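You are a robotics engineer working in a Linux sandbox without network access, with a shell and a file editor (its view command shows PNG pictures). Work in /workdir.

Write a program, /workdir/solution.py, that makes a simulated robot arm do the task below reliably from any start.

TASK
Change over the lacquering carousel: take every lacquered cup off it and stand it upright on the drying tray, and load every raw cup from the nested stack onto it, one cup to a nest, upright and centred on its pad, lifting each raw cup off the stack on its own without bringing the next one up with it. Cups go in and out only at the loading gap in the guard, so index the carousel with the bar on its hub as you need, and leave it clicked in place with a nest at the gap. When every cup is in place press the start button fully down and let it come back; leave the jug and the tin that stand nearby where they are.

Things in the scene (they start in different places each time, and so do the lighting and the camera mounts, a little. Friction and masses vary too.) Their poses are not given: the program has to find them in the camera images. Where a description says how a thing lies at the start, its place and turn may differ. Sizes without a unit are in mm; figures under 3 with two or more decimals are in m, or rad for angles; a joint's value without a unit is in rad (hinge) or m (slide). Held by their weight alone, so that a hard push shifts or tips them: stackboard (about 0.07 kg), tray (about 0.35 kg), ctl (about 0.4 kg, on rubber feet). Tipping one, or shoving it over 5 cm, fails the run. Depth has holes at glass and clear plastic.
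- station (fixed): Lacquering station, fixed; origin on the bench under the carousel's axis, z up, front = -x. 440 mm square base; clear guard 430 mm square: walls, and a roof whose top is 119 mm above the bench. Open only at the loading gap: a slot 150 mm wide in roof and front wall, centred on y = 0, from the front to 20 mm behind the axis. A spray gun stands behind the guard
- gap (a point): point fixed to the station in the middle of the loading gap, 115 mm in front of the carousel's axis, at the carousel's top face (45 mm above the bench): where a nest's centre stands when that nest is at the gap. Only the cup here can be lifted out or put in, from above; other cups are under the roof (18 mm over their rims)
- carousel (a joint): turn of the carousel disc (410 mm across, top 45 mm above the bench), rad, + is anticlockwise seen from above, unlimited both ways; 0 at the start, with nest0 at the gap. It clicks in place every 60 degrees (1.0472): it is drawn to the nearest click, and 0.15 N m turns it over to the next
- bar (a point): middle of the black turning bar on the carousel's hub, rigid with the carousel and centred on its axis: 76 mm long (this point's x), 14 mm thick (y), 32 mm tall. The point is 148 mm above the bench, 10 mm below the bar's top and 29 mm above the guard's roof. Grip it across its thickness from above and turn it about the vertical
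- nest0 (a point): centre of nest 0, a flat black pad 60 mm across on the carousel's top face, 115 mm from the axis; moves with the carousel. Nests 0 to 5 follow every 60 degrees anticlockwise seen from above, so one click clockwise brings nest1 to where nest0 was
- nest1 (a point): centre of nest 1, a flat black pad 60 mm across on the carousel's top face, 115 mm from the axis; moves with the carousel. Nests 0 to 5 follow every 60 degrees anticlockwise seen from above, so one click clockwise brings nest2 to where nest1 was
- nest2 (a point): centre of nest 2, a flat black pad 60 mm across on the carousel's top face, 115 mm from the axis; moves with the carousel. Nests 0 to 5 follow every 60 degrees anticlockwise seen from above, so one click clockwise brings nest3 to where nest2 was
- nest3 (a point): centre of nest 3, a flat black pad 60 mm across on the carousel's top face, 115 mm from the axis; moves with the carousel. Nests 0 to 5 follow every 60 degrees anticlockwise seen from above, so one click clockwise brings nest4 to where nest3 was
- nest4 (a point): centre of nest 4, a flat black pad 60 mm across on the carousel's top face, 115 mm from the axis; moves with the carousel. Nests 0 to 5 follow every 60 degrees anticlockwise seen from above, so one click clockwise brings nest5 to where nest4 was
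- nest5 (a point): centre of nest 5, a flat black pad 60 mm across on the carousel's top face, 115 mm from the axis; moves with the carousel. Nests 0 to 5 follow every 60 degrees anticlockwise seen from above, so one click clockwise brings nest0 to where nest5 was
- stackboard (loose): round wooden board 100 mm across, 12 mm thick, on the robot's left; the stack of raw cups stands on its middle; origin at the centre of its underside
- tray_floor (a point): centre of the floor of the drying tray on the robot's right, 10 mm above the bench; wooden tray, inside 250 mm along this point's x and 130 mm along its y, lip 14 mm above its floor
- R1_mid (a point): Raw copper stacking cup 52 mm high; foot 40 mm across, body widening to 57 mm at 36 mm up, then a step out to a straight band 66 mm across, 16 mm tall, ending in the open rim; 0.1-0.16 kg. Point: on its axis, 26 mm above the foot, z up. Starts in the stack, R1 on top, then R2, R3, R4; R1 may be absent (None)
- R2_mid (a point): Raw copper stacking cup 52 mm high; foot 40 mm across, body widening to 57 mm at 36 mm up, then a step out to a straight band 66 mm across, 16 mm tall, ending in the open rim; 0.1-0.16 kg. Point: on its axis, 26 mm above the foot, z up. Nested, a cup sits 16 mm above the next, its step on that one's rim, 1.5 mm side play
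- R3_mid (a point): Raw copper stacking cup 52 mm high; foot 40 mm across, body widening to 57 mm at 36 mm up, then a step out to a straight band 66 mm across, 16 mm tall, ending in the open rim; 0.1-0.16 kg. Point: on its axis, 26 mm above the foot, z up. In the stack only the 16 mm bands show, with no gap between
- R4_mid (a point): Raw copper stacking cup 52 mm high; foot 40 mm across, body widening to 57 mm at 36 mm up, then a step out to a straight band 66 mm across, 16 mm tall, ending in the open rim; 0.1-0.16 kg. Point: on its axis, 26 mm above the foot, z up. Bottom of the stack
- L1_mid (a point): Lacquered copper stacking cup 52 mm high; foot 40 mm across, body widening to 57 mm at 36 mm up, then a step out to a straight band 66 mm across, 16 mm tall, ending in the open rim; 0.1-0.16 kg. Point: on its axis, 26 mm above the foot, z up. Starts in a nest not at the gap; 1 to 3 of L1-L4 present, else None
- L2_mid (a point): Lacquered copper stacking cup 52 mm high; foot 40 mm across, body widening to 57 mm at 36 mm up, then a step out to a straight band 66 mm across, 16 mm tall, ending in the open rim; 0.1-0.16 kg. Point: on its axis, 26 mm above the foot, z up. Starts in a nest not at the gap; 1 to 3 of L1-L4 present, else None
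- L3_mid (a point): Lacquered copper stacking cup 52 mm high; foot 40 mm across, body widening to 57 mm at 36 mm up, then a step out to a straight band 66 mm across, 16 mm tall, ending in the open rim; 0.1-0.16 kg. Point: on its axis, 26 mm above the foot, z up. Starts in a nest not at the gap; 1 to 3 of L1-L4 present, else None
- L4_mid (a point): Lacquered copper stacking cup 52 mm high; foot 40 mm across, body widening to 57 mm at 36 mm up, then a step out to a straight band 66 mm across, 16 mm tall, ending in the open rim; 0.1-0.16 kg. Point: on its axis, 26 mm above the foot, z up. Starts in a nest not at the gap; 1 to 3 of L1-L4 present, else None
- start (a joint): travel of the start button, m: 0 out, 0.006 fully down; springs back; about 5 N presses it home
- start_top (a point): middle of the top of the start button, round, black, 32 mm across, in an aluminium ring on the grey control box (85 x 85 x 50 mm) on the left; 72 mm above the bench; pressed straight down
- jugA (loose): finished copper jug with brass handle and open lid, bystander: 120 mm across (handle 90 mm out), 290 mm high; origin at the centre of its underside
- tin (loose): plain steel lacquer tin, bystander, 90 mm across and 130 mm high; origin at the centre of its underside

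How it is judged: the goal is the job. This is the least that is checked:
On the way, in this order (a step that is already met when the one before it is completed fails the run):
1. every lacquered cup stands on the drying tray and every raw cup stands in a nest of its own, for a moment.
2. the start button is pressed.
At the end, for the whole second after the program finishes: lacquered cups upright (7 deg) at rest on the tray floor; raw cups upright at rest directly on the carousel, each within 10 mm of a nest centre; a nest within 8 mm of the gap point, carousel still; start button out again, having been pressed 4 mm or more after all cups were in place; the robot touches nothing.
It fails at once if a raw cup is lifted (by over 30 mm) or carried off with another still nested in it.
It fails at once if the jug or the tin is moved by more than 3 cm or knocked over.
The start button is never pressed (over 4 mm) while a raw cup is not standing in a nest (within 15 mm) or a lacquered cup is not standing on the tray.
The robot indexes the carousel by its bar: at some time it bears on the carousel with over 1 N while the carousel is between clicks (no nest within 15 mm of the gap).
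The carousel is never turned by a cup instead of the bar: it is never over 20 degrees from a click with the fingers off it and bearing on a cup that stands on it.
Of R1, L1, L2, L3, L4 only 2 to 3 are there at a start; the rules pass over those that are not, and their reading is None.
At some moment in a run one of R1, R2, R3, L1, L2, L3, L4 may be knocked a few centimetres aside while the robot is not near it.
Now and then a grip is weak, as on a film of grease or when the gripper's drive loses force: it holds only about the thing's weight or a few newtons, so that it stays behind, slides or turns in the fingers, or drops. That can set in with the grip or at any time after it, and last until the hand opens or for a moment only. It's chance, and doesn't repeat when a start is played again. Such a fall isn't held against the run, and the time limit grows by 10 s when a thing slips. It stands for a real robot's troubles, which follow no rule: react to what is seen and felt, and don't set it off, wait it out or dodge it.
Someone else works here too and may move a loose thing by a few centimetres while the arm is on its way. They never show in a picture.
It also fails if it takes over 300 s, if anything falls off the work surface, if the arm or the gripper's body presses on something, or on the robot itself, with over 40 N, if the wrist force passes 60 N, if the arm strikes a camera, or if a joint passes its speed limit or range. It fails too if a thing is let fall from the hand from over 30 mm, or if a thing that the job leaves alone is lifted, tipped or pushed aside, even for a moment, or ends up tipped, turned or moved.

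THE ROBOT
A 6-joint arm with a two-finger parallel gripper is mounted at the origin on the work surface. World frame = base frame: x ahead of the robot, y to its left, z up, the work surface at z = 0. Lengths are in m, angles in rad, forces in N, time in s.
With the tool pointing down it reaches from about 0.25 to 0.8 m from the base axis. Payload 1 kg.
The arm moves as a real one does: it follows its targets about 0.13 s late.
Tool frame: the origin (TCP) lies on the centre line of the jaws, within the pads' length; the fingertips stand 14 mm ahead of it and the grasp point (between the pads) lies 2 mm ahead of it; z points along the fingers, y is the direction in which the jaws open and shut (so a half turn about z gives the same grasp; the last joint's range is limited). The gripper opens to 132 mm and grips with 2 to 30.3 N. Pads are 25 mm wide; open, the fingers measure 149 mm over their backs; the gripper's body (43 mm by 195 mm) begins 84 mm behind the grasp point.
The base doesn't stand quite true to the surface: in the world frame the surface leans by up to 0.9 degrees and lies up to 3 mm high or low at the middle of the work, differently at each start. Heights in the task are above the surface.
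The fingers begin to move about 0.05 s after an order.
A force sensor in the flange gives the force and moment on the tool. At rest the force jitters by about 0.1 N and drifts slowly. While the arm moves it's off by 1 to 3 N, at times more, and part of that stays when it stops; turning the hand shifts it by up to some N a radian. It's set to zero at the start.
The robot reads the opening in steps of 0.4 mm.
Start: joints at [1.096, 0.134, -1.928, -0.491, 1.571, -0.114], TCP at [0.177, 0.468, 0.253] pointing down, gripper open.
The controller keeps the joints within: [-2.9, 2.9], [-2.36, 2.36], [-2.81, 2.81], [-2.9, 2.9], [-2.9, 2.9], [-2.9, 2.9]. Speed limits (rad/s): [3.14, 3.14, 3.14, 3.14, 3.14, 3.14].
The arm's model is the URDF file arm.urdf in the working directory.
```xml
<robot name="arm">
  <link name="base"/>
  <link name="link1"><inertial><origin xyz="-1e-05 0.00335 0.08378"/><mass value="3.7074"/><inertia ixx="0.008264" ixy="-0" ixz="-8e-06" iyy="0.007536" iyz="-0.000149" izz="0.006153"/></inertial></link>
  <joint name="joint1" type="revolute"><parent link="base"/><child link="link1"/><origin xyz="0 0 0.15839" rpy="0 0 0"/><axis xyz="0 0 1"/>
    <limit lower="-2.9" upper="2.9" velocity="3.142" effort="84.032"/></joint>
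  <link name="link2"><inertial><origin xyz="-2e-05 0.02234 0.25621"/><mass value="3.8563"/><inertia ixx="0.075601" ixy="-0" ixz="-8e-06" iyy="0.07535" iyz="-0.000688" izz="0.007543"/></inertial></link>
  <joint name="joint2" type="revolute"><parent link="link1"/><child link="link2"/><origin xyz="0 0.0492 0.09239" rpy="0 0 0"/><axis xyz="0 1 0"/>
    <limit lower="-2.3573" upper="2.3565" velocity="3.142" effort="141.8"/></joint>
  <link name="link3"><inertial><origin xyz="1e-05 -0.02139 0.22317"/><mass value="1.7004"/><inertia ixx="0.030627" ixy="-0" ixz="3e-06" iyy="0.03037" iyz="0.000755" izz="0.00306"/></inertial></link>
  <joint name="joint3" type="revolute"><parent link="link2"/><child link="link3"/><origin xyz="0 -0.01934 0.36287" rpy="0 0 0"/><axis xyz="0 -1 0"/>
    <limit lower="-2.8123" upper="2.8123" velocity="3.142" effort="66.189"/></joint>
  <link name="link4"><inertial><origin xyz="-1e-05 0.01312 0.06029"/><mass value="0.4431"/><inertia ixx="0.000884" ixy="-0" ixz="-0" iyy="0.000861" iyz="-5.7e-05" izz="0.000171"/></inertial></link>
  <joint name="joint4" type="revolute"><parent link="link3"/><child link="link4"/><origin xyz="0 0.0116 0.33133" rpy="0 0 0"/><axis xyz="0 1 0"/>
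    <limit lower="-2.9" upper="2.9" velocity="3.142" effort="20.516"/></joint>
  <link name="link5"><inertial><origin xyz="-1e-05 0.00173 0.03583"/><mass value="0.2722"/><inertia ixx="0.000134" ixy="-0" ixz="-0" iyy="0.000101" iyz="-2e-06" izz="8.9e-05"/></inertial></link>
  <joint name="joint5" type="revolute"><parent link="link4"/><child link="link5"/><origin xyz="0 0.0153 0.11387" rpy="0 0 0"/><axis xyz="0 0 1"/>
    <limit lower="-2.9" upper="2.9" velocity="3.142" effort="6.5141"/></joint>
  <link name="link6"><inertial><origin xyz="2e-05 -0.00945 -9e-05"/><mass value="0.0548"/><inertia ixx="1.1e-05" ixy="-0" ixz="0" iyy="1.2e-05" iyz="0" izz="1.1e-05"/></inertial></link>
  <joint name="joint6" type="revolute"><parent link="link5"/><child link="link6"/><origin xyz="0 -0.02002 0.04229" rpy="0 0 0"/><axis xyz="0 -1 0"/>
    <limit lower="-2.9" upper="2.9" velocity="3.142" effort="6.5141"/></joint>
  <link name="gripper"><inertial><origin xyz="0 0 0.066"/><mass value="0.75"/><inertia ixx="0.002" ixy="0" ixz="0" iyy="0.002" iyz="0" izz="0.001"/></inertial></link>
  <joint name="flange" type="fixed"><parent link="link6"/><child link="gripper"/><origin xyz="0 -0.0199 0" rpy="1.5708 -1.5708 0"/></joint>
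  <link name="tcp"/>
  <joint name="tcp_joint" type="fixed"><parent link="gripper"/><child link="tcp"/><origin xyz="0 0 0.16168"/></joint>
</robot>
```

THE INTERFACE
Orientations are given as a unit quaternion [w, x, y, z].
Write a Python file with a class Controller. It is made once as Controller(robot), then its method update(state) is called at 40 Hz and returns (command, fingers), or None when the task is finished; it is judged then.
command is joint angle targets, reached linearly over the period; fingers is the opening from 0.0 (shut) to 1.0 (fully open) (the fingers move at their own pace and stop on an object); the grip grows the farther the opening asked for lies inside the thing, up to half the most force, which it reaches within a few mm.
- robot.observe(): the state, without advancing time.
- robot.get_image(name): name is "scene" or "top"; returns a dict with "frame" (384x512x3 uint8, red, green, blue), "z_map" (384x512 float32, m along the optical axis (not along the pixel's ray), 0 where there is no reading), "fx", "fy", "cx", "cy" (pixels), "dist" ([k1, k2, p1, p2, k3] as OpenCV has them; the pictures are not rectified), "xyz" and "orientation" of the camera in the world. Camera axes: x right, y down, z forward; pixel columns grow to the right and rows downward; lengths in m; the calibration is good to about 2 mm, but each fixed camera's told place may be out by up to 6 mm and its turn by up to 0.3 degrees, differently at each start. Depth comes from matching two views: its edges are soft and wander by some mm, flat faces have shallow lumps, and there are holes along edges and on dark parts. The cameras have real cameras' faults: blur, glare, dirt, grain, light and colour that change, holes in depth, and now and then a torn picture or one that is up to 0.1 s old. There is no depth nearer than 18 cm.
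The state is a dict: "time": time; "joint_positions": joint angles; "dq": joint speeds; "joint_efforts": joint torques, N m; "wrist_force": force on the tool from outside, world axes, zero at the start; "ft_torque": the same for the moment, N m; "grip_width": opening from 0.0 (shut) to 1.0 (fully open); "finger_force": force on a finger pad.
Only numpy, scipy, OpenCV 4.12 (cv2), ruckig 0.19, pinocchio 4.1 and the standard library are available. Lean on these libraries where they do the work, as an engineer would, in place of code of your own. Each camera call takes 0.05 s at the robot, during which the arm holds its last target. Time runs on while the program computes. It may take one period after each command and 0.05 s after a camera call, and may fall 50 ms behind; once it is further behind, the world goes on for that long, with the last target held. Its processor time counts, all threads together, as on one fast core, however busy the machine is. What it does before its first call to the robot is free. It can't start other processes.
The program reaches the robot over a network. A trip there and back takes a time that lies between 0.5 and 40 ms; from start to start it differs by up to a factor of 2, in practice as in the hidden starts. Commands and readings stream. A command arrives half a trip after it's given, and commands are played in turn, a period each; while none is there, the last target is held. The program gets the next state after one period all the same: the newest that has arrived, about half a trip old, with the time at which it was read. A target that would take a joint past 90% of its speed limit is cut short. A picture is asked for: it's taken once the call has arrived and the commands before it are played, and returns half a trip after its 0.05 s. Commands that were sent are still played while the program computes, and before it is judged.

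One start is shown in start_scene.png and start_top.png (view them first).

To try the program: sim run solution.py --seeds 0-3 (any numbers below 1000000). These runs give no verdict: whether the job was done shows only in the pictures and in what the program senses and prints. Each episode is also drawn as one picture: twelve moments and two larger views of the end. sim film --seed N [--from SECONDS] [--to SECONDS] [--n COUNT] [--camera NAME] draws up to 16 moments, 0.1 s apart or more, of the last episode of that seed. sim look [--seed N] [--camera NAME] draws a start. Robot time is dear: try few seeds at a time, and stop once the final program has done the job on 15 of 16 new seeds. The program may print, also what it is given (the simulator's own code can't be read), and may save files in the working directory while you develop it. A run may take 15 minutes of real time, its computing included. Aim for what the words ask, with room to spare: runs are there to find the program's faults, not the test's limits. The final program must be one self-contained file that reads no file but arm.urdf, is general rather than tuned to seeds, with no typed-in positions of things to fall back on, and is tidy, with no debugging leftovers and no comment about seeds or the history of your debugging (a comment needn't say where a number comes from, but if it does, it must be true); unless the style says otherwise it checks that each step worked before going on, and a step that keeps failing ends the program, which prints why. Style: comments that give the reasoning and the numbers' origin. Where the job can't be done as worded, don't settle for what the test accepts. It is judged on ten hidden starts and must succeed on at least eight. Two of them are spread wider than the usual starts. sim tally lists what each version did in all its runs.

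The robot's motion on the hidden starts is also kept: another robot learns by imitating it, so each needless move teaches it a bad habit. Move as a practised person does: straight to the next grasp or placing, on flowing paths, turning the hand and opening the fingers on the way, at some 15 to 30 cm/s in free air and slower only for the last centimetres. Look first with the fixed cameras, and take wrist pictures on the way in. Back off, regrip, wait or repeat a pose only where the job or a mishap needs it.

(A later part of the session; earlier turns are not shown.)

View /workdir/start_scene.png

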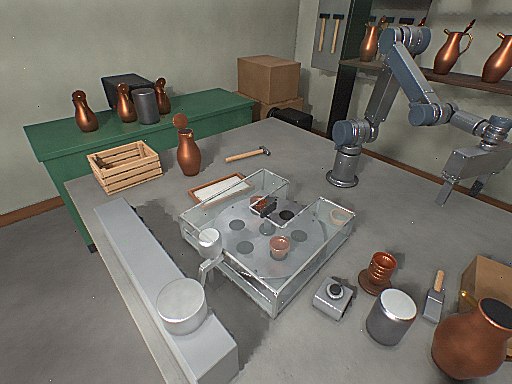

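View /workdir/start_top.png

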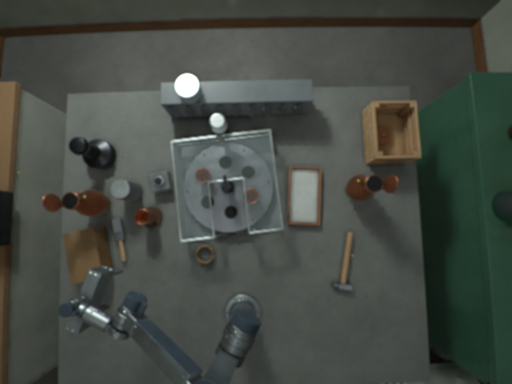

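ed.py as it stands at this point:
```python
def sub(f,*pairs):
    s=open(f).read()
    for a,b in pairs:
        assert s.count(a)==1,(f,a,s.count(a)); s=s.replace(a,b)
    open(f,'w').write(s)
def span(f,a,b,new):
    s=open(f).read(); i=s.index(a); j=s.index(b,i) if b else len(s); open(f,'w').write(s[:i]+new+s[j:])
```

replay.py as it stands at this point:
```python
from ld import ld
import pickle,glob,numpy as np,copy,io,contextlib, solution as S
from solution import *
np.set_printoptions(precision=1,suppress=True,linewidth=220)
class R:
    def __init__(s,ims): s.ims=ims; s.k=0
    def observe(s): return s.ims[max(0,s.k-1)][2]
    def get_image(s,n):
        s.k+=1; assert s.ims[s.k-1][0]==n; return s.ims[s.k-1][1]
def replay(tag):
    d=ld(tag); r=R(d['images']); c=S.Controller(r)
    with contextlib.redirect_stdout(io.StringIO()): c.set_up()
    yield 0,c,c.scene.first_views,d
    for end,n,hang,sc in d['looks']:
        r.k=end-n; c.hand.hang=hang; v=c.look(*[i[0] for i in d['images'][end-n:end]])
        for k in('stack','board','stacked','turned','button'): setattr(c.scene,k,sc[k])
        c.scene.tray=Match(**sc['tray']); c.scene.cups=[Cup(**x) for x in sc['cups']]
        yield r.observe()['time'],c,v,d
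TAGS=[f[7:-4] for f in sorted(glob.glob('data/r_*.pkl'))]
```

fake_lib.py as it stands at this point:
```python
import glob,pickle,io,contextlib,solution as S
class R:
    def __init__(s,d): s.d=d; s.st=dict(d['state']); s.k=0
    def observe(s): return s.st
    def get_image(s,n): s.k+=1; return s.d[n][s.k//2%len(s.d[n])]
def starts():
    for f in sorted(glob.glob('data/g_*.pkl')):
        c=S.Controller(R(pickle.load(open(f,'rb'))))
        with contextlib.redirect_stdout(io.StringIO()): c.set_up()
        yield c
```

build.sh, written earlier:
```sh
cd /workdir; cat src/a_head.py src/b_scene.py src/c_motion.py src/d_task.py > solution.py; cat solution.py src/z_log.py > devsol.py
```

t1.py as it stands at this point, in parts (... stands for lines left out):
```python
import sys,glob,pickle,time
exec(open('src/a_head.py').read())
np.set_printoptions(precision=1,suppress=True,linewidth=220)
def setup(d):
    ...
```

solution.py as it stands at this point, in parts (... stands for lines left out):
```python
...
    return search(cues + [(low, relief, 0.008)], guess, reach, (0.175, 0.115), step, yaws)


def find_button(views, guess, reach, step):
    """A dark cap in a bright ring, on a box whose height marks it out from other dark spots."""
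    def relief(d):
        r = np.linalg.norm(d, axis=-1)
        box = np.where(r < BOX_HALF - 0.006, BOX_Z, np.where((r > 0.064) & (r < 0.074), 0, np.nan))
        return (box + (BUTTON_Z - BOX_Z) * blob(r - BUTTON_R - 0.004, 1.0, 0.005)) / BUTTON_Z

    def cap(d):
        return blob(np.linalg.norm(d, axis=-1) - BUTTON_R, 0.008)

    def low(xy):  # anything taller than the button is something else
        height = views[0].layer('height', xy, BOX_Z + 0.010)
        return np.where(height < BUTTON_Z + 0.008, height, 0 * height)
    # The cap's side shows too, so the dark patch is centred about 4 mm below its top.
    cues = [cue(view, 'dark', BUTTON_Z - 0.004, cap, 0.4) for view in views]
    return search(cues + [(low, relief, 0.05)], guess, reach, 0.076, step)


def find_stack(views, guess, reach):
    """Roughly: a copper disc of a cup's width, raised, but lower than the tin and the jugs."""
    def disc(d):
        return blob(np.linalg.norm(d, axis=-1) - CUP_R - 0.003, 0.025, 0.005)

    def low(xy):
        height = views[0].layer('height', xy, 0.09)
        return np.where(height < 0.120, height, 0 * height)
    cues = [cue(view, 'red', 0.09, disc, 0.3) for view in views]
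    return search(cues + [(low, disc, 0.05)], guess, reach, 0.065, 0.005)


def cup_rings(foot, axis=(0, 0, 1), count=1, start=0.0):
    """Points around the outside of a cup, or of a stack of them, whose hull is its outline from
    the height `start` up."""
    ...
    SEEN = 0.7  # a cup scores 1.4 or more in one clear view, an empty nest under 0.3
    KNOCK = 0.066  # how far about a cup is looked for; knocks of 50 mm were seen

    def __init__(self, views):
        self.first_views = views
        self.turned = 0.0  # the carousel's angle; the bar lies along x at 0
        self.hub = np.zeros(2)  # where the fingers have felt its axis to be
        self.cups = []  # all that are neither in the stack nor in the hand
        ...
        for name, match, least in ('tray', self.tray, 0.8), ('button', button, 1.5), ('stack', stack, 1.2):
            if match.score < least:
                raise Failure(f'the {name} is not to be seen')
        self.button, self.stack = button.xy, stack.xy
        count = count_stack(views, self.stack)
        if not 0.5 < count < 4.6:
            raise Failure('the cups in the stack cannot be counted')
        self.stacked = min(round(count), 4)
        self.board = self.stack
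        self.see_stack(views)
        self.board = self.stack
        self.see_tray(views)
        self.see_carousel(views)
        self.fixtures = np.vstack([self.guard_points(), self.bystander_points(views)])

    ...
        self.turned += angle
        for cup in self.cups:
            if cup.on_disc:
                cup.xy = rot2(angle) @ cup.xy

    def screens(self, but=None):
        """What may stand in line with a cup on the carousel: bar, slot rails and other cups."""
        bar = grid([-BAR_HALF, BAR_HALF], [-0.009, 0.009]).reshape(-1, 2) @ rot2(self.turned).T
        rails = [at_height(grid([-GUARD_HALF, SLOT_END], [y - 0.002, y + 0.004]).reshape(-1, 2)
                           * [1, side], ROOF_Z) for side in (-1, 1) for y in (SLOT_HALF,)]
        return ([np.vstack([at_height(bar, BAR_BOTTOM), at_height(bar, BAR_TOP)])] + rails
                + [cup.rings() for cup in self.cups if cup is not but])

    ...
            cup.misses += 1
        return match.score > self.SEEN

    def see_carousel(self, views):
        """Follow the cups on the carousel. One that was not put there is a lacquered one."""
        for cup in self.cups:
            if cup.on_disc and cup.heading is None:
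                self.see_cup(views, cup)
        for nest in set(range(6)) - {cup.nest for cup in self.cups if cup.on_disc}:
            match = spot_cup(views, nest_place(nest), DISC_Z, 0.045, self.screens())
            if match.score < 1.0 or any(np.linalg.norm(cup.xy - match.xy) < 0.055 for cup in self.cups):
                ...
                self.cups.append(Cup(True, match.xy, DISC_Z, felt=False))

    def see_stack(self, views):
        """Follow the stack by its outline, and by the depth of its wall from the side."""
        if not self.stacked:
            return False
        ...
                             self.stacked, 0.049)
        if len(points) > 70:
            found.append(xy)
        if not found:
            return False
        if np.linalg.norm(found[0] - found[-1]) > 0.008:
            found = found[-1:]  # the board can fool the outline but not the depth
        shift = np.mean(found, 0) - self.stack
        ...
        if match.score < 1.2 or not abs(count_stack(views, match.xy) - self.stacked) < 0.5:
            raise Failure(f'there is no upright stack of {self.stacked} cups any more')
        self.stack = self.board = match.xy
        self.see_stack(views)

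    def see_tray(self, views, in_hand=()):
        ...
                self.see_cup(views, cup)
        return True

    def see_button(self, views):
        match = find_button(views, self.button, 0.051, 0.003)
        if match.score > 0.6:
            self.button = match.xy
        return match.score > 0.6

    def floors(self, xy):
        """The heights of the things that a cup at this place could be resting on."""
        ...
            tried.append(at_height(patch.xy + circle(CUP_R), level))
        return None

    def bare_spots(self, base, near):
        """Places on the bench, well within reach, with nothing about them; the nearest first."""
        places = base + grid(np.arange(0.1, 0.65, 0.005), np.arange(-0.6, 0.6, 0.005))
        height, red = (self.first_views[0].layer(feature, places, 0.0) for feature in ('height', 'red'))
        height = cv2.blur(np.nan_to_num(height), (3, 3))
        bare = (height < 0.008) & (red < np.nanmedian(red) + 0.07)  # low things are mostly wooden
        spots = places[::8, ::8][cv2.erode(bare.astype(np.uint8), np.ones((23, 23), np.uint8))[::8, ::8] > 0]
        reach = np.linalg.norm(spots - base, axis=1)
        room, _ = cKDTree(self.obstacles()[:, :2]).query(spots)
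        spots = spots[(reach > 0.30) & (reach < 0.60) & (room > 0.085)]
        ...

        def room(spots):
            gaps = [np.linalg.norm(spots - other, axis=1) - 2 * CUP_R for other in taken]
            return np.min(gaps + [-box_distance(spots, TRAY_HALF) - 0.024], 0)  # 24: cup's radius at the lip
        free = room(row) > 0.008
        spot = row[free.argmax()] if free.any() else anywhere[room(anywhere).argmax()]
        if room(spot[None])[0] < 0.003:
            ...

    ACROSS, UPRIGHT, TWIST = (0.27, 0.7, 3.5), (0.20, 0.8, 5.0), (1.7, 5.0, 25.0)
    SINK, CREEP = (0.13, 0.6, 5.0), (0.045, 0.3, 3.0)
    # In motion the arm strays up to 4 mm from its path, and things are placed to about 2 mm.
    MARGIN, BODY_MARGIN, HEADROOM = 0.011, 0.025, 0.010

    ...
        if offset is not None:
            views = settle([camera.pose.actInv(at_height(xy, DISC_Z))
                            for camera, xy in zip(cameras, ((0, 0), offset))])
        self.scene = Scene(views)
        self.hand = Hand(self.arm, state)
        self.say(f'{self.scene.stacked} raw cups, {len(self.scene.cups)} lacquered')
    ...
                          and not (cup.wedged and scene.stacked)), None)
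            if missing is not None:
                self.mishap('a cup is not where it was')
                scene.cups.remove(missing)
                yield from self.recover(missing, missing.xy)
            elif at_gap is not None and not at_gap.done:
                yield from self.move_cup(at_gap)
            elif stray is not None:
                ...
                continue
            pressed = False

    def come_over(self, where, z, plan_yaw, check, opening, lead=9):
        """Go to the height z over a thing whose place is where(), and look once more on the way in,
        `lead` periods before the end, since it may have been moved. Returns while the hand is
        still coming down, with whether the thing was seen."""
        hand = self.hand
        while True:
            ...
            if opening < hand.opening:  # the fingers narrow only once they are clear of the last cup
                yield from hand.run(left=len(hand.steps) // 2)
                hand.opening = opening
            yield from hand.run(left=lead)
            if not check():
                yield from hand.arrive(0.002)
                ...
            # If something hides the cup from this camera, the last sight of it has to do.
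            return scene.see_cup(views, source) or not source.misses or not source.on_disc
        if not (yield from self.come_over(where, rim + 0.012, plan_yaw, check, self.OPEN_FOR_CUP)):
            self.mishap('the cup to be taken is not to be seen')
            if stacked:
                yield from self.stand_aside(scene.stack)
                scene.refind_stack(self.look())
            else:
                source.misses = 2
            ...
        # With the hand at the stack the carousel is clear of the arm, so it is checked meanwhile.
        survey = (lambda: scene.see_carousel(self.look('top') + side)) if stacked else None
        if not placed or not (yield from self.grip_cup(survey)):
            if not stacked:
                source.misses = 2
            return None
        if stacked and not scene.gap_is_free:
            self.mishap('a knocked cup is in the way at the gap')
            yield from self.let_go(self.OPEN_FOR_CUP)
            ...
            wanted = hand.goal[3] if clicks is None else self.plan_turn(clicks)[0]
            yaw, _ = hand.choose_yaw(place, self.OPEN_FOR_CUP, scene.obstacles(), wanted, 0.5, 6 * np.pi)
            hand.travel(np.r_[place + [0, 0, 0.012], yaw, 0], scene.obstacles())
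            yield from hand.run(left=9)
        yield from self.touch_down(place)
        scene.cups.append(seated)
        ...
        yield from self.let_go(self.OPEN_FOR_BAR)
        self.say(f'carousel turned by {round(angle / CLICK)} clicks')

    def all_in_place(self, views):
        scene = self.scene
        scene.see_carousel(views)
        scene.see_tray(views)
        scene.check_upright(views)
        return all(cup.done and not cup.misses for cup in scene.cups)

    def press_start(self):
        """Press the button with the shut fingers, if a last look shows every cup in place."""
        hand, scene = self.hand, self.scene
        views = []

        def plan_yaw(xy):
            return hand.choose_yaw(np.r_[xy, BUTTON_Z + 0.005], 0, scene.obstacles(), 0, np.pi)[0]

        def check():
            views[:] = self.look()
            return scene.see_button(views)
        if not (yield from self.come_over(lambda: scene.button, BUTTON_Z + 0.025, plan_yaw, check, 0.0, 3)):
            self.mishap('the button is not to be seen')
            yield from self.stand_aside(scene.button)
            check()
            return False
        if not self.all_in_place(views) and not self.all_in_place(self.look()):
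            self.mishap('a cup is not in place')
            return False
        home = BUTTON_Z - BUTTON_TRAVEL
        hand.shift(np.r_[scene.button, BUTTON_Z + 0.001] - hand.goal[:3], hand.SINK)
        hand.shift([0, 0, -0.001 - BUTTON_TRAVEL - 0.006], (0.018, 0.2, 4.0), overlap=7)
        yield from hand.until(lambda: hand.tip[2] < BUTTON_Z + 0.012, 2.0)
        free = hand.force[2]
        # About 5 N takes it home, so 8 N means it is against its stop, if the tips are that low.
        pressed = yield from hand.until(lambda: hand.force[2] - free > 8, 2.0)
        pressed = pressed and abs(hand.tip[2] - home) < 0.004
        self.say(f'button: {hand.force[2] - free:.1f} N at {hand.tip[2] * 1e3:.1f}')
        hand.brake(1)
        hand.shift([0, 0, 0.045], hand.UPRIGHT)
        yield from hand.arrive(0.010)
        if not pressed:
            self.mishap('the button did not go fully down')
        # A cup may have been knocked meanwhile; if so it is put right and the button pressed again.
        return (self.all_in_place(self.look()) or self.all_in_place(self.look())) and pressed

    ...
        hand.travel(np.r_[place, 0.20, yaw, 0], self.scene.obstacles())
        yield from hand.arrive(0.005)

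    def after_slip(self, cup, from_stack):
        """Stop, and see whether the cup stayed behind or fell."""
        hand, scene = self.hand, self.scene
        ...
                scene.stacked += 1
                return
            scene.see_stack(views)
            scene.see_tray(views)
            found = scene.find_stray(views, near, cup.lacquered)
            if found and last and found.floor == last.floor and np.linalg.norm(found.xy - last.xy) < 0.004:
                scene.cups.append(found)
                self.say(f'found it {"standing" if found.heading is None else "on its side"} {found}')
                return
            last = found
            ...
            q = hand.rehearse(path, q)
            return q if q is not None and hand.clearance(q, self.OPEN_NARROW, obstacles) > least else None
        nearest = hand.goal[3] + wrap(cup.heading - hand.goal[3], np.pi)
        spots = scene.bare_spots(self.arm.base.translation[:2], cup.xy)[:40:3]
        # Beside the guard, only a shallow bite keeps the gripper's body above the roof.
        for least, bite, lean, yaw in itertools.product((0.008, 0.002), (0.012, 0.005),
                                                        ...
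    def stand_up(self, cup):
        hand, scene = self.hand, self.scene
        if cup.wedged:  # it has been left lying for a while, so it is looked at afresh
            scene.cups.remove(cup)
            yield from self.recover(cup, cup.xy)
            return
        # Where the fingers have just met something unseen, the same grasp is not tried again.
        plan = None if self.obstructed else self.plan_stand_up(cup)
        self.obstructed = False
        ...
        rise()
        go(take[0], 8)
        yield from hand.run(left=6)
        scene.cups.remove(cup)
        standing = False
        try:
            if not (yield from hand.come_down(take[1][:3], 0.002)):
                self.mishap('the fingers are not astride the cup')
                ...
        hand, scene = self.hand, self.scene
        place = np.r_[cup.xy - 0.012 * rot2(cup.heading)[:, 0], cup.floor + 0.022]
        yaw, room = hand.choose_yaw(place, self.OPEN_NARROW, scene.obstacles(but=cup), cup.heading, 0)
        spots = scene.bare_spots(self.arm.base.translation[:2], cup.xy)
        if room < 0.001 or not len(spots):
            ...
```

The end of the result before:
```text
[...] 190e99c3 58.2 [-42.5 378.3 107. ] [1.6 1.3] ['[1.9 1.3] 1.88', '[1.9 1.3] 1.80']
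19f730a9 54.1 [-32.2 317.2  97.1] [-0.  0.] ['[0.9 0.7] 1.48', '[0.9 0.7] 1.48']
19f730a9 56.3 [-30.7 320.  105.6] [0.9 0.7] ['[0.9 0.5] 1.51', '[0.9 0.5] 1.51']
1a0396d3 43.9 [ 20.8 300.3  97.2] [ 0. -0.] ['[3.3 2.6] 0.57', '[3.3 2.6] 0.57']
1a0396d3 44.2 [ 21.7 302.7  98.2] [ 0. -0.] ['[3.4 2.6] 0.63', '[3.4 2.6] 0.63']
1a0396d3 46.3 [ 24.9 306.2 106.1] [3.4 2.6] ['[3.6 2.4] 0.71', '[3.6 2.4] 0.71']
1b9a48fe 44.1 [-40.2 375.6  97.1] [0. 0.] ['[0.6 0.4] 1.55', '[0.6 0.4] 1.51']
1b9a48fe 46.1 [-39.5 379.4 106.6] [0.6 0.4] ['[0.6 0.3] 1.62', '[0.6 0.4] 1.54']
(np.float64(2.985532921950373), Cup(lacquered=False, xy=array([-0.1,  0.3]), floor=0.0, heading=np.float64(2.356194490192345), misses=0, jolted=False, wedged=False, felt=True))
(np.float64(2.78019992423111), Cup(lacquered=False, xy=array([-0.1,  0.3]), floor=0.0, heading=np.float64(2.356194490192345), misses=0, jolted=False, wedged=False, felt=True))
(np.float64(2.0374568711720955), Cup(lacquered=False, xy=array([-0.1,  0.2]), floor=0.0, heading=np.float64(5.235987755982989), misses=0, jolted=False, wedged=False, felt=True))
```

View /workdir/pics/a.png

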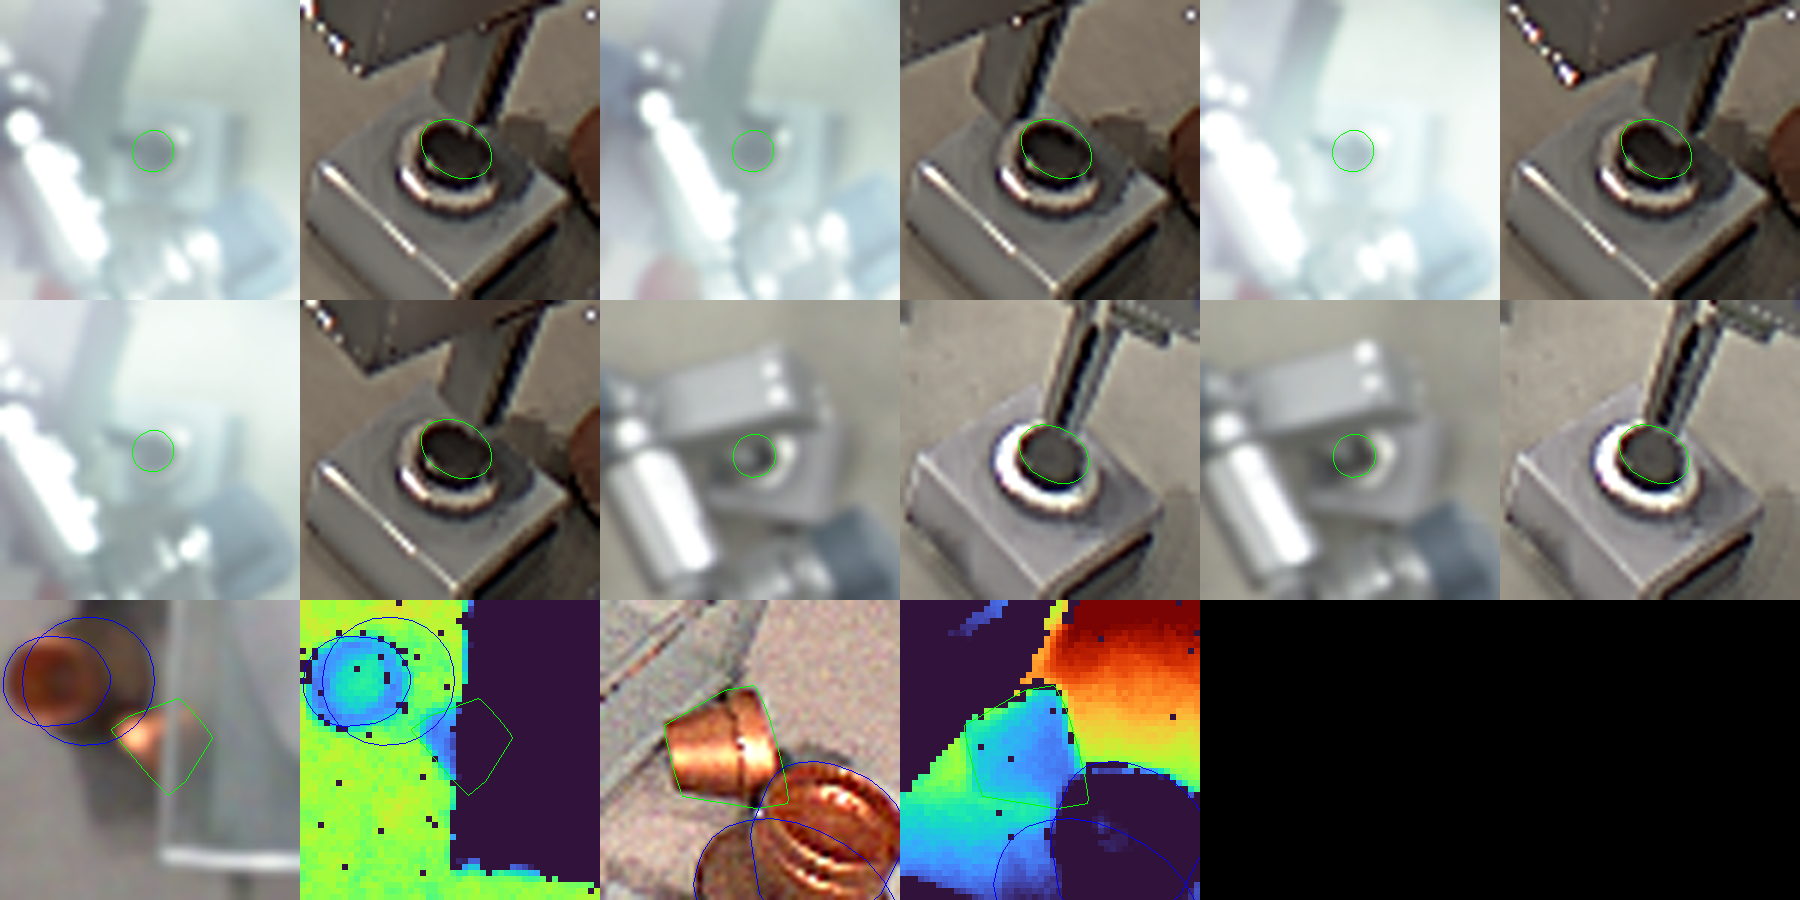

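```bash
cd /workdir; python3 - <<'E'
from ed import *
span('src/a_head.py','def find_button','def find_stack','''def find_button(views, guess, reach, step):
    """A dark cap in a bright ring, on a box whose height marks it out from other dark spots."""
    def cap(d):
        return blob(np.linalg.norm(d, axis=-1) - BUTTON_R, 0.008)

    def knob(d):
        return blob(np.linalg.norm(d, axis=-1) - BUTTON_R - 0.004, 0.018, 0.005)

    def box(d):  # whichever way the box is turned, it covers the inner circle and not the outer
        r = np.linalg.norm(d, axis=-1)
        lid = np.where(r < BOX_HALF - 0.006, BOX_Z, np.where((r > 0.064) & (r < 0.074), 0, np.nan))
        return (lid + (BUTTON_Z - BOX_Z) * np.nan_to_num(knob(d))) / BUTTON_Z

    def from_above(view):  # anything taller than the button is something else
        def read(xy):
            height = view.layer('height', xy, BOX_Z + 0.010)
            return np.where(height < BUTTON_Z + 0.008, height, 0 * height)
        return read, box, 0.05

    def from_the_side(view):  # rays that pass the box by are cut off at its lid
        def read(xy):
            height = view.layer('height', xy, BUTTON_Z - 0.004)
            return np.where(height < BUTTON_Z + 0.008, np.maximum(height, BOX_Z), np.nan)
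        return read, knob, 0.010
    # The cap's side shows too, so the dark patch is centred about 4 mm below its top.
    cues = [cue(view, 'dark', BUTTON_Z - 0.004, cap, 0.4) for view in views]
    cues += [(from_above if view.name == 'top' else from_the_side)(view) for view in views]
    return search(cues, guess, reach, 0.076, step)


''')
sub('src/b_scene.py',
('''        rails = [at_height(grid([-GUARD_HALF, SLOT_END], [y - 0.002, y + 0.004]).reshape(-1, 2)
                           * [1, side], ROOF_Z) for side in (-1, 1) for y in (SLOT_HALF,)]
''','''        rail = grid([-GUARD_HALF, SLOT_END], [SLOT_HALF - 0.002, SLOT_HALF + 0.004]).reshape(-1, 2)
        rails = [at_height(rail * [1, side], ROOF_Z) for side in (-1, 1)]
'''),
('''                cup.xy = rot2(angle) @ cup.xy
''','''                cup.xy = rot2(angle) @ cup.xy
                if cup.heading is not None:  # it may also roll, so it has to be found again
                    cup.heading, cup.wedged = cup.heading + angle, True
'''),
('''    def see_carousel(self, views):
        """Follow the cups on the carousel. One that was not put there is a lacquered one."""
        for cup in self.cups:
            if cup.on_disc and cup.heading is None:
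                self.see_cup(views, cup)
''','''    def see_known_cups(self, views):
        for cup in self.cups:
            if not cup.on_tray and cup.heading is None:
                self.see_cup(views, cup)

    def see_carousel(self, views):
        """Follow the cups on the carousel. One that was not put there is a lacquered one."""
        self.see_known_cups(views)
'''),
('''        """Follow the stack by its outline, and by the depth of its wall from the side."""''','''        """Follow the stack by its outline, and by the depth of its wall from the side. Returns
        False if it is not there; if it is hidden, the last sight of it stands."""'''),
('''        if not found:
            return False
''','''        if not found:
            return match.sight < 0.4
'''),
("    def __init__(self, views):\n        self.first_views = views\n","    def __init__(self, views, base):\n        self.first_views, self.base = views, base  # base: where the robot stands\n"),
("def bare_spots(self, base, near):","def bare_spots(self, near):"),
("places = base + grid","places = self.base + grid"),("(spots - base,","(spots - self.base,"),
('''            return np.min(gaps + [-box_distance(spots, TRAY_HALF) - 0.024], 0)  # 24: cup's radius at the lip
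''','''            to_lip = -box_distance(spots, TRAY_HALF) - 0.024  # a cup's radius at the lip's height
            reach = np.linalg.norm(self.tray.xy + spots @ rot2(self.tray.yaw).T - self.base, axis=1)
            return np.min(gaps + [to_lip, 0.82 - reach], 0)
'''),
("        self.board = self.stack\n        self.see_stack(views)\n        self.board = self.stack\n","        self.see_stack(views)\n"),
("self.button, self.stack = button.xy, stack.xy","self.button, self.stack, self.board = button.xy, stack.xy, stack.xy"))
s=open('src/d_task.py').read().replace("scene.bare_spots(self.arm.base.translation[:2], cup.xy)","scene.bare_spots(cup.xy)"); open('src/d_task.py','w').write(s)
span('src/d_task.py','    def press_start','    # Mishaps','''    def press_start(self):
        """Press the button with the shut fingers. Returns whether that has completed the job."""
        hand, scene = self.hand, self.scene

        def plan_yaw(xy):
            return hand.choose_yaw(np.r_[xy, BUTTON_Z + 0.005], 0, scene.obstacles(), 0, np.pi)[0]

        def check():
            return scene.see_button(self.look('scene'))
        over = yield from self.come_over(lambda: scene.button, BUTTON_Z + 0.025, plan_yaw, check, 0.0)
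        if not (over and (yield from hand.come_down(np.r_[scene.button, BUTTON_Z + 0.003], 0.003))):
            self.mishap('the button is not under the fingers')
            yield from self.stand_aside(scene.button)
            scene.see_button(self.look(), 0.10)
            return False
        # A cup can be knocked at any time, so the last look is left until the tips are at the button.
        if not self.all_in_place():
            self.mishap('a cup is not in place')
            return False
        free = hand.force[2]
        hand.shift([0, 0, -0.003 - BUTTON_TRAVEL - 0.006], self.PRESSING)
        # About 5 N takes it home, so 8 N means that it is against its stop, if the tips are that low.
        pressed = yield from hand.until(lambda: hand.force[2] - free > 8, 2.0)
        pressed = pressed and abs(hand.tip[2] - BUTTON_Z + BUTTON_TRAVEL) < 0.0035
        hand.brake(1)
        hand.shift([0, 0, 0.040], hand.UPRIGHT)
        yield from hand.arrive(0.010)
        if pressed:
            self.say('start button pressed')
        else:
            self.mishap('the button did not go fully down')
        return self.all_in_place() and pressed

''')
span('src/d_task.py','    def all_in_place','    def press_start','''    def all_in_place(self):
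        """Look at every cup. A second look confirms bad news, as the first may have been torn."""
        scene = self.scene
        for _ in range(2):
            views = self.look()
            scene.see_carousel(views)
            scene.see_tray(views)
            scene.check_upright(views)
            if all(cup.done and not cup.misses for cup in scene.cups):
                return True
        return False

''')
sub('src/b_scene.py',('''    def see_button(self, views):
        match = find_button(views, self.button, 0.051, 0.003)
        if match.score > 0.6:
            self.button = match.xy
        return match.score > 0.6
''','''    def see_button(self, views, reach=0.051):
        """Like see_stack."""
        match = find_button(views, self.button, reach, 0.003)
        if match.score > 0.9:
            self.button = match.xy
        return match.score > 0.9 or match.sight < 0.4
'''))
sub('src/d_task.py',
("Scene(views)","Scene(views, self.arm.base.translation[:2])"),
("    LEANING =","    PRESSING = (0.02, 0.3, 5.0)  # the arm's lag then adds about 10 N at the button's stop\n    LEANING ="),
("check, opening, lead=9):","check, opening):"),
('''        `lead` periods before the end, since it may have been moved. Returns while the hand is
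        still coming down, with whether the thing was seen."""''','''        since it may have been moved. Returns, while the hand is still coming down, whether the
        thing is there."""'''),
("run(left=lead)","run(left=9)"),
('''            self.mishap('the cup to be taken is not to be seen')
            if stacked:
                yield from self.stand_aside(scene.stack)
                scene.refind_stack(self.look())
            else:
                source.misses = 2
            return None
''','''            self.mishap('the cup to be taken is not to be seen')
            yield from self.after_miss(source)
            return None
'''),
('''            if not stacked:
                source.misses = 2
            return None
''','''            yield from self.after_miss(source)
            return None
'''),
('''    def after_slip(''','''    def after_miss(self, source):
        """A cup was not where it was reached for, so it is looked for with the arm out of the way."""
        if source is STACK:
            yield from self.stand_aside(self.scene.stack)
            self.scene.refind_stack(self.look())
        else:
            self.scene.cups.remove(source)
            yield from self.recover(source, source.xy)

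    def after_slip('''),
('''                scene.cups.remove(missing)
                yield from self.recover(missing, missing.xy)
''','''                yield from self.after_miss(missing)
'''),
('''            scene.cups.remove(cup)
            yield from self.recover(cup, cup.xy)
            return
''','''            yield from self.after_miss(cup)
            return
'''),
("            scene.see_tray(views)\n            found","            scene.see_tray(views)\n            scene.see_known_cups(views)\n            found"),
('''"on its side"} {found}')''','''"on its side"}')'''))
sub('src/c_motion.py',("strays up to 4 mm","strays some 4 mm"))
E
sh build.sh; cat > t7.py <<'E'
from replay import *
import fake_lib
for c in fake_lib.starts():
    sc=c.scene; v=sc.first_views; left,reach=np.array([-0.08, 0.46]), np.array([0.33, 0.22]); out=''
    for f,a in ((find_button,(.004,)),(find_stack,())):
        m=f(v,left,reach,*a); second=0
        for gx in np.arange(-.38,.25,.06):
            for gy in np.arange(.27,.68,.06):
                g=np.array([gx,gy])
                if np.abs(g-m.xy).max()>.07: second=max(second,f(v,g,.03,*a).score)
        out+='%s %.1f/%.1f  '%(f.__name__,m.score,second)
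    print(out, 'scene-only button %.2f'%find_button(v[1:],sc.button,.05,.003).score)
for tag in ('189a23c3','190e99c3','19f730a9','1a0396d3','1b9a48fe'):
  for t,c,v,d in replay(tag):
    sc=c.scene; tip=c.arm.tip(c.robot.observe()['joint_positions'])
    if t==0: b0=sc.button.copy()
    if t>0 and np.linalg.norm(tip[:2]-sc.button)<.06: m=find_button(v[1:],sc.button,.051,.003); print(tag,(m.xy-b0)*1e3,'%.2f %.2f'%(m.score,m.sight))
E
export OMP_NUM_THREADS=1 OPENBLAS_NUM_THREADS=1; python3 t7.py; sed -n '/^class Controller/,$p' solution.py | head -330
```

```text
find_button 6.9/1.8  find_stack 3.7/0.7   scene-only button 3.28
find_button 6.2/0.8  find_stack 2.5/0.8   scene-only button 3.03
find_button 7.1/1.3  find_stack 4.1/0.8   scene-only button 3.50
find_button 6.9/1.4  find_stack 3.5/0.6   scene-only button 3.19
find_button 6.7/1.9  find_stack 4.5/0.6   scene-only button 3.42
find_button 7.6/1.5  find_stack 3.9/0.7   scene-only button 3.35
find_button 5.8/1.1  find_stack 4.0/0.8   scene-only button 3.14
find_button 6.6/1.7  find_stack 3.5/0.6   scene-only button 3.40
find_button 6.6/1.6  find_stack 4.3/0.7   scene-only button 3.53
find_button 5.7/0.8  find_stack 3.4/0.7   scene-only button 3.19
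find_button 6.8/1.1  find_stack 3.3/0.7   scene-only button 3.51
find_button 4.9/1.5  find_stack 4.0/0.7   scene-only button 2.61
find_button 6.5/1.3  find_stack 4.1/0.8   scene-only button 2.87
find_button 7.0/1.2  find_stack 3.8/0.7   scene-only button 3.35
find_button 7.2/1.7  find_stack 4.6/0.9   scene-only button 3.16
find_button 6.4/1.8  find_stack 4.1/0.6   scene-only button 3.40
189a23c3 [3.8 1.7] 2.92 0.72
189a23c3 [2.2 0.4] 2.93 0.74
189a23c3 [2.7 1.1] 3.00 0.74
189a23c3 [4.3 0.7] 2.96 0.88
190e99c3 [2.  0.4] 3.39 0.72
190e99c3 [1.9 0.7] 3.87 0.82
19f730a9 [1.5 0.9] 3.27 0.77
19f730a9 [1.2 0.2] 2.97 0.94
1a0396d3 [3.  0.7] 2.54 0.79
1a0396d3 [2.  1.1] 2.65 0.74
1a0396d3 [1.9 1.1] 2.94 0.85
1b9a48fe [2.1 0.7] 3.02 0.76
1b9a48fe [0.6 0.5] 3.18 0.89
class Controller:
    OPEN_FOR_CUP, OPEN_NARROW, OPEN_FOR_BAR = 0.090, 0.082, 0.040
    SQUEEZE = 0.011  # asked for inside the thing; the grip is at its full after a few mm
    FIRM = 11.0  # a full grip reads 15 N
    INDEXING = (1.3, 2.5, 10.0)  # shakes the cups by 0.35 m/s2 at most, far from sliding them
    # How far the fingertips go below the rim. In the stack they stop 6 mm short of the next cup's
    # band; on a single cup the pads are centred on the band.
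    STACK_BITE, FULL_BITE = 0.010, 0.020
    PRESSING = (0.02, 0.3, 5.0)  # the arm's lag then adds about 10 N at the button's stop
    LEANING = (0.9, 2.5, 12.0)  # slower than a twist, since joints 4 to 6 may turn twice as fast
    CLEAR_Z = 0.215  # of the fingertips, at which a cup held any way round clears the bar
    TRIES = 5

    def __init__(self, robot):
        self.robot, self.arm = robot, Arm()
        self.cameras, self.hand, self.scene = {}, None, None
        self.mishaps, self.obstructed = {}, False
        self.job = self.change_over()

    def update(self, state):
        try:
            if self.hand is None:
                self.set_up()
            else:
                self.hand.state = state
            next(self.job)
            return self.hand.command()
        except StopIteration:
            self.say('finished')
        except Failure as failure:
            print(f'stopped: {failure}')
        return None

    def say(self, text):
        print(f'{self.hand.state["time"]:6.1f} s  {text}')

    def mishap(self, text):
        """Note that a step did not work, and give up when the same thing keeps happening."""
        self.mishaps[text] = self.mishaps.get(text, 0) + 1
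        self.say(text)
        if self.mishaps[text] >= self.TRIES:
            raise Failure(f'{text}, {self.TRIES} times')

    # Looking

    def set_up(self):
        """Calibrate the cameras, take the station as the frame to work in, and find everything."""
        names = 'top', 'scene'
        rounds = [[self.robot.get_image(name) for name in names] for _ in range(3)]
        state = self.robot.observe()
        q = np.array(state['joint_positions'])
        cameras, pictures = [Camera(image) for image in rounds[0]], [merged(i) for i in zip(*rounds)]
        self.cameras = dict(zip(names, cameras))

        def work_in(frame):
            self.arm.base = frame.actInv(self.arm.base)
            for camera in cameras:
                camera.pose = frame.actInv(camera.pose)

        def settle(tie):
            work_in(calibrate(cameras, [depth for _, depth in pictures], self.arm, q, tie))
            hulls = self.arm.hulls(q, MAX_OPENING)
            views = [View(n, c, *picture, hulls) for n, c, picture in zip(names, cameras, pictures)]
            station = find_station(views[0])
            work_in(pin.SE3(pin.exp3(np.array([0, 0, station.yaw])), at_height(station.xy, 0)))
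            return views
        views = settle(None)
        # The station is far from the arm, so making both cameras agree on it steadies their aim.
        offset = find_pads(views[1])
        if offset is not None:
            views = settle([camera.pose.actInv(at_height(xy, DISC_Z))
                            for camera, xy in zip(cameras, ((0, 0), offset))])
        self.scene = Scene(views, self.arm.base.translation[:2])
        self.hand = Hand(self.arm, state)
        self.say(f'{self.scene.stacked} raw cups, {len(self.scene.cups)} lacquered')

    def look(self, *names):
        """Pictures from the named cameras, or both. Each holds the arm for about 60 ms, so they
        are taken while the fingers move or where the hand slows down anyway."""
        views = []
        for name in names or self.cameras:
            picture = merged([self.robot.get_image(name)])
            state = self.robot.observe()
            hulls = self.arm.hulls(np.array(state['joint_positions']), state['grip_width'] * MAX_OPENING)
            if self.hand.hang is not None:
                hulls.append(cup_rings(self.arm.tip(np.array(state['joint_positions'])) - [0, 0, self.hand.hang]))
            views.append(View(name, self.cameras[name], *picture, hulls))
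        return views

    def facing(self, xy):
        """The heading at which the scene camera looks in between the fingers."""
        x, y = self.cameras['scene'].pose.translation[:2] - xy
        return np.arctan2(y, x)

    # Steps

    def change_over(self):
        scene, pressed = self.scene, False
        while True:
            missing = next((cup for cup in scene.cups if cup.misses >= 2), None)
            at_gap = next((cup for cup in scene.cups if cup.on_disc and cup.nest == 0), None)
            stray = next((cup for cup in scene.cups if not cup.on_disc and not cup.done
                          and (cup.lacquered or scene.gap_is_free)
                          and not (cup.wedged and scene.stacked)), None)
            if missing is not None:
                self.mishap('a cup is not where it was')
                yield from self.after_miss(missing)
            elif at_gap is not None and not at_gap.done:
                yield from self.move_cup(at_gap)
            elif stray is not None:
                yield from self.move_cup(stray)
            elif scene.gap_is_free and scene.stacked:
                yield from self.move_cup(STACK)
            elif scene.next_turn() is not None:
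                yield from self.index(scene.next_turn())
            elif pressed:
                return
            else:
                pressed = yield from self.press_start()
                continue
            pressed = False

    def come_over(self, where, z, plan_yaw, check, opening):
        """Go to the height z over a thing whose place is where(), and look once more on the way in,
        since it may have been moved. Returns, while the hand is still coming down, whether the
        thing is there."""
        hand = self.hand
        while True:
            aim = where()
            if opening > hand.opening:
                hand.opening = opening
            hand.travel(np.r_[aim, z, plan_yaw(aim), 0], self.scene.obstacles())
            if opening < hand.opening:  # the fingers narrow only once they are clear of the last cup
                yield from hand.run(left=len(hand.steps) // 2)
                hand.opening = opening
            yield from hand.run(left=9)
            if not check():
                yield from hand.arrive(0.002)
                if not check():
                    return False
            if np.linalg.norm(where() - aim) < 0.007:
                return True
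            self.mishap('the thing under the hand has moved')
            yield from hand.run()

    def move_cup(self, source):
        """Take a cup, or the top one of the stack, to where it belongs."""
        hand = self.hand
        if source is not STACK and source.heading is not None:
            yield from self.stand_up(source)
            return
        cup = yield from self.grasp(source)
        if cup is None:
            return
        try:
            if cup.on_disc and (not cup.lacquered or np.linalg.norm(cup.xy - GAP) > 0.012):
                # A knocked cup may reach under the roof, so it is first moved low, to the gap.
                hand.shift([0, 0, 0.008], hand.CREEP)
                hand.shift(GAP - hand.goal[:2], hand.SINK, overlap=4)
                yield from hand.run(left=4)
            yield from (self.put_on_tray if cup.lacquered else self.put_in_nest)(cup)
        except Slipped:
            yield from self.after_slip(cup, source is STACK)

    def grasp(self, source):
        """Close the fingers on a cup's band. Returns the cup, or None if that did not work."""
        hand, scene = self.hand, self.scene
        stacked = source is STACK
        rim = scene.stack_rim if stacked else source.floor + CUP_H
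        bite = self.STACK_BITE if stacked and scene.stacked > 1 else self.FULL_BITE

        def where():
            return scene.stack if stacked else source.xy

        def plan_yaw(xy):
            yaw, room = hand.choose_yaw(np.r_[xy, rim - bite], self.OPEN_FOR_CUP,
                                        scene.obstacles(but=source), self.facing(xy), 0.5)
            if room < 0.003:
                raise Failure('there is no room for the fingers beside a cup')
            return yaw

        def check():
            views = self.look('scene')
            if stacked:
                # A wrong count would put the fingers on the second cup as well.
                return scene.see_stack(views) and not abs(count_stack(views, scene.stack) - scene.stacked) > 0.5
            # If something hides the cup from this camera, the last sight of it has to do.
            return scene.see_cup(views, source) or not source.misses or not source.on_disc
        if not (yield from self.come_over(where, rim + 0.012, plan_yaw, check, self.OPEN_FOR_CUP)):
            self.mishap('the cup to be taken is not to be seen')
            yield from self.after_miss(source)
            return None
        aim = where()
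        placed = yield from hand.come_down(np.r_[aim, rim - bite], 0.005 if stacked else 0.003)
        if placed and stacked:  # a stack tips over easily, so it is checked while the arm settles
            side = self.look('scene')
            scene.see_stack(side)
            placed = np.linalg.norm(scene.stack - aim) < 0.008
            yield from hand.arrive(0.003)
        if not placed:
            self.mishap('the fingers are not astride the cup')
            hand.shift([0, 0, rim + 0.035 - hand.goal[2]], hand.SINK)
            yield from hand.run(left=4)
        # With the hand at the stack the carousel is clear of the arm, so it is checked meanwhile.
        survey = (lambda: scene.see_carousel(self.look('top') + side)) if stacked else None
        if not placed or not (yield from self.grip_cup(survey)):
            yield from self.after_miss(source)
            return None
        if stacked and not scene.gap_is_free:
            self.mishap('a knocked cup is in the way at the gap')
            yield from self.let_go(self.OPEN_FOR_CUP)
            return None
        hand.hang = CUP_H - bite
        if stacked:
            scene.stacked -= 1
            return Cup(False, scene.stack, rim - CUP_H)
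        scene.cups.remove(source)
        source.felt = True
        return source

    def grip(self, width, meanwhile=None):
        """Close on something of this width. A grip that feels weak is taken again."""
        hand = self.hand
        while True:
            hand.opening = width - self.SQUEEZE
            yield
            if meanwhile:
                meanwhile()
                meanwhile = None
            if (yield from hand.until(lambda: hand.state['finger_force'] > self.FIRM, 0.6)):
                return True
            if hand.width < hand.opening + 0.002:
                return False
            self.mishap('the grip is weak')
            yield from self.let_go(width + 0.024)

    def grip_cup(self, meanwhile=None):
        # Gripped in full, the 66 mm band was measured to read 62.5 to 66 mm.
        if (yield from self.grip(2 * CUP_R, meanwhile)) and 0.060 < self.hand.width < 0.070:
            return True
        self.mishap('the fingers did not close on a cup')
        yield from self.let_go(self.OPEN_FOR_CUP)
        return False

    def let_go(self, opening):
        hand = self.hand
        clear = min(opening - 0.002, hand.width + 0.012)
        hand.hang, hand.opening = None, opening
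        if not (yield from hand.until(lambda: hand.width > clear, 2.0)):
            raise Failure('the fingers do not open')

    def touch_down(self, place):
        """Lower the cup until it stands, and let go. It lands early if it has slid in the
        fingers or met something else; returns whether it landed where it should."""
        yield from self.hand.come_down(place, 0.001)
        in_time = self.hand.tip[2] < place[2] + 0.006
        yield from self.let_go(self.OPEN_FOR_CUP)
        return in_time

    def put_in_nest(self, cup):
        hand, scene = self.hand, self.scene
        place = np.r_[GAP + scene.hub, DISC_Z + hand.hang]
        seated = Cup(False, GAP, DISC_Z)
        if not cup.on_disc:
            # If the bar is next, the hand does most of the turning for it on this longer way.
            clicks = scene.next_turn([seated])
            wanted = hand.goal[3] if clicks is None else self.plan_turn(clicks)[0]
            yaw, _ = hand.choose_yaw(place, self.OPEN_FOR_CUP, scene.obstacles(), wanted, 0.5, 6 * np.pi)
            hand.travel(np.r_[place + [0, 0, 0.012], yaw, 0], scene.obstacles())
            yield from hand.run(left=9)
        yield from self.touch_down(place)
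        scene.cups.append(seated)
        self.say('raw cup set in a nest')

    def put_on_tray(self, cup):
        hand, scene = self.hand, self.scene

        def plan_yaw(xy):
            return hand.choose_yaw(np.r_[xy, TRAY_Z + hand.hang], self.OPEN_FOR_CUP,
                                   scene.obstacles(), scene.tray.yaw, 0.3)[0]

        def check():
            return scene.see_tray(self.look('top')) or scene.see_tray(self.look())
        over_rims = TRAY_Z + CUP_H + 0.012 + hand.hang
        if not (yield from self.come_over(scene.tray_spot, over_rims, plan_yaw, check, hand.opening)):
            raise Failure('the tray is not to be seen')
        spot = scene.tray_spot()
        in_time = yield from self.touch_down(np.r_[spot, TRAY_Z + hand.hang])
        scene.cups.append(Cup(True, spot, TRAY_Z, jolted=not in_time))
        self.say('lacquered cup set on the tray')

    def plan_turn(self, clicks):
        """The heading at which to grip the bar, and the angle, within the last joint's range."""
        hand, scene = self.hand, self.scene
        now = hand.goal[3]
        nearest = now + wrap(scene.turned - now, np.pi)
        ways = [(yaw, angle) for yaw in nearest + np.pi * np.arange(-2, 3)
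                for angle in ([clicks * CLICK] if abs(clicks) < 3 else [np.pi, -np.pi])
                if np.abs(hand.wrist_angle(scene.hub, np.array([yaw, yaw + angle]))).max() < 2.75]
        return min(ways, key=lambda way: abs(way[0] - now) + 0.1 * abs(hand.wrist_angle(scene.hub, sum(way))))

    def index(self, clicks):
        """Turn the carousel by its bar."""
        hand, scene = self.hand, self.scene
        yaw, angle = self.plan_turn(clicks)
        # The pads cover the bar's upper 21 mm, which keeps the tips 18 mm off the roof.
        hand.travel(np.r_[scene.hub, BAR_TOP - 0.021, yaw, 0], scene.obstacles())
        yield from hand.run(left=len(hand.steps) // 2)
        hand.opening = self.OPEN_FOR_BAR
        yield from hand.arrive(0.002)
        unloaded = hand.force
        if not (yield from self.grip(BAR_THICK)) or hand.width > BAR_THICK + 0.003:
            self.mishap('the fingers did not close on the bar')
            yield from self.let_go(self.OPEN_FOR_BAR)
            return
        hand.add(np.array([0, 0, 0, angle, 0]), stroke([angle], [self.INDEXING]))
        # While the jaws stay shut on its flats, the bar turns exactly with the hand.
        for _ in range(len(hand.steps) + 6):
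            hand.give_way(unloaded)
            yield
            if hand.width > BAR_THICK + 0.004:
                yield from self.after_lost_bar(yaw)
                return
        scene.turn(angle)
        scene.hub = hand.tip[:2]
        yield from self.let_go(self.OPEN_FOR_BAR)
        self.say(f'carousel turned by {round(angle / CLICK)} clicks')

    def all_in_place(self):
        """Look at every cup. A second look confirms bad news, as the first may have been torn."""
```

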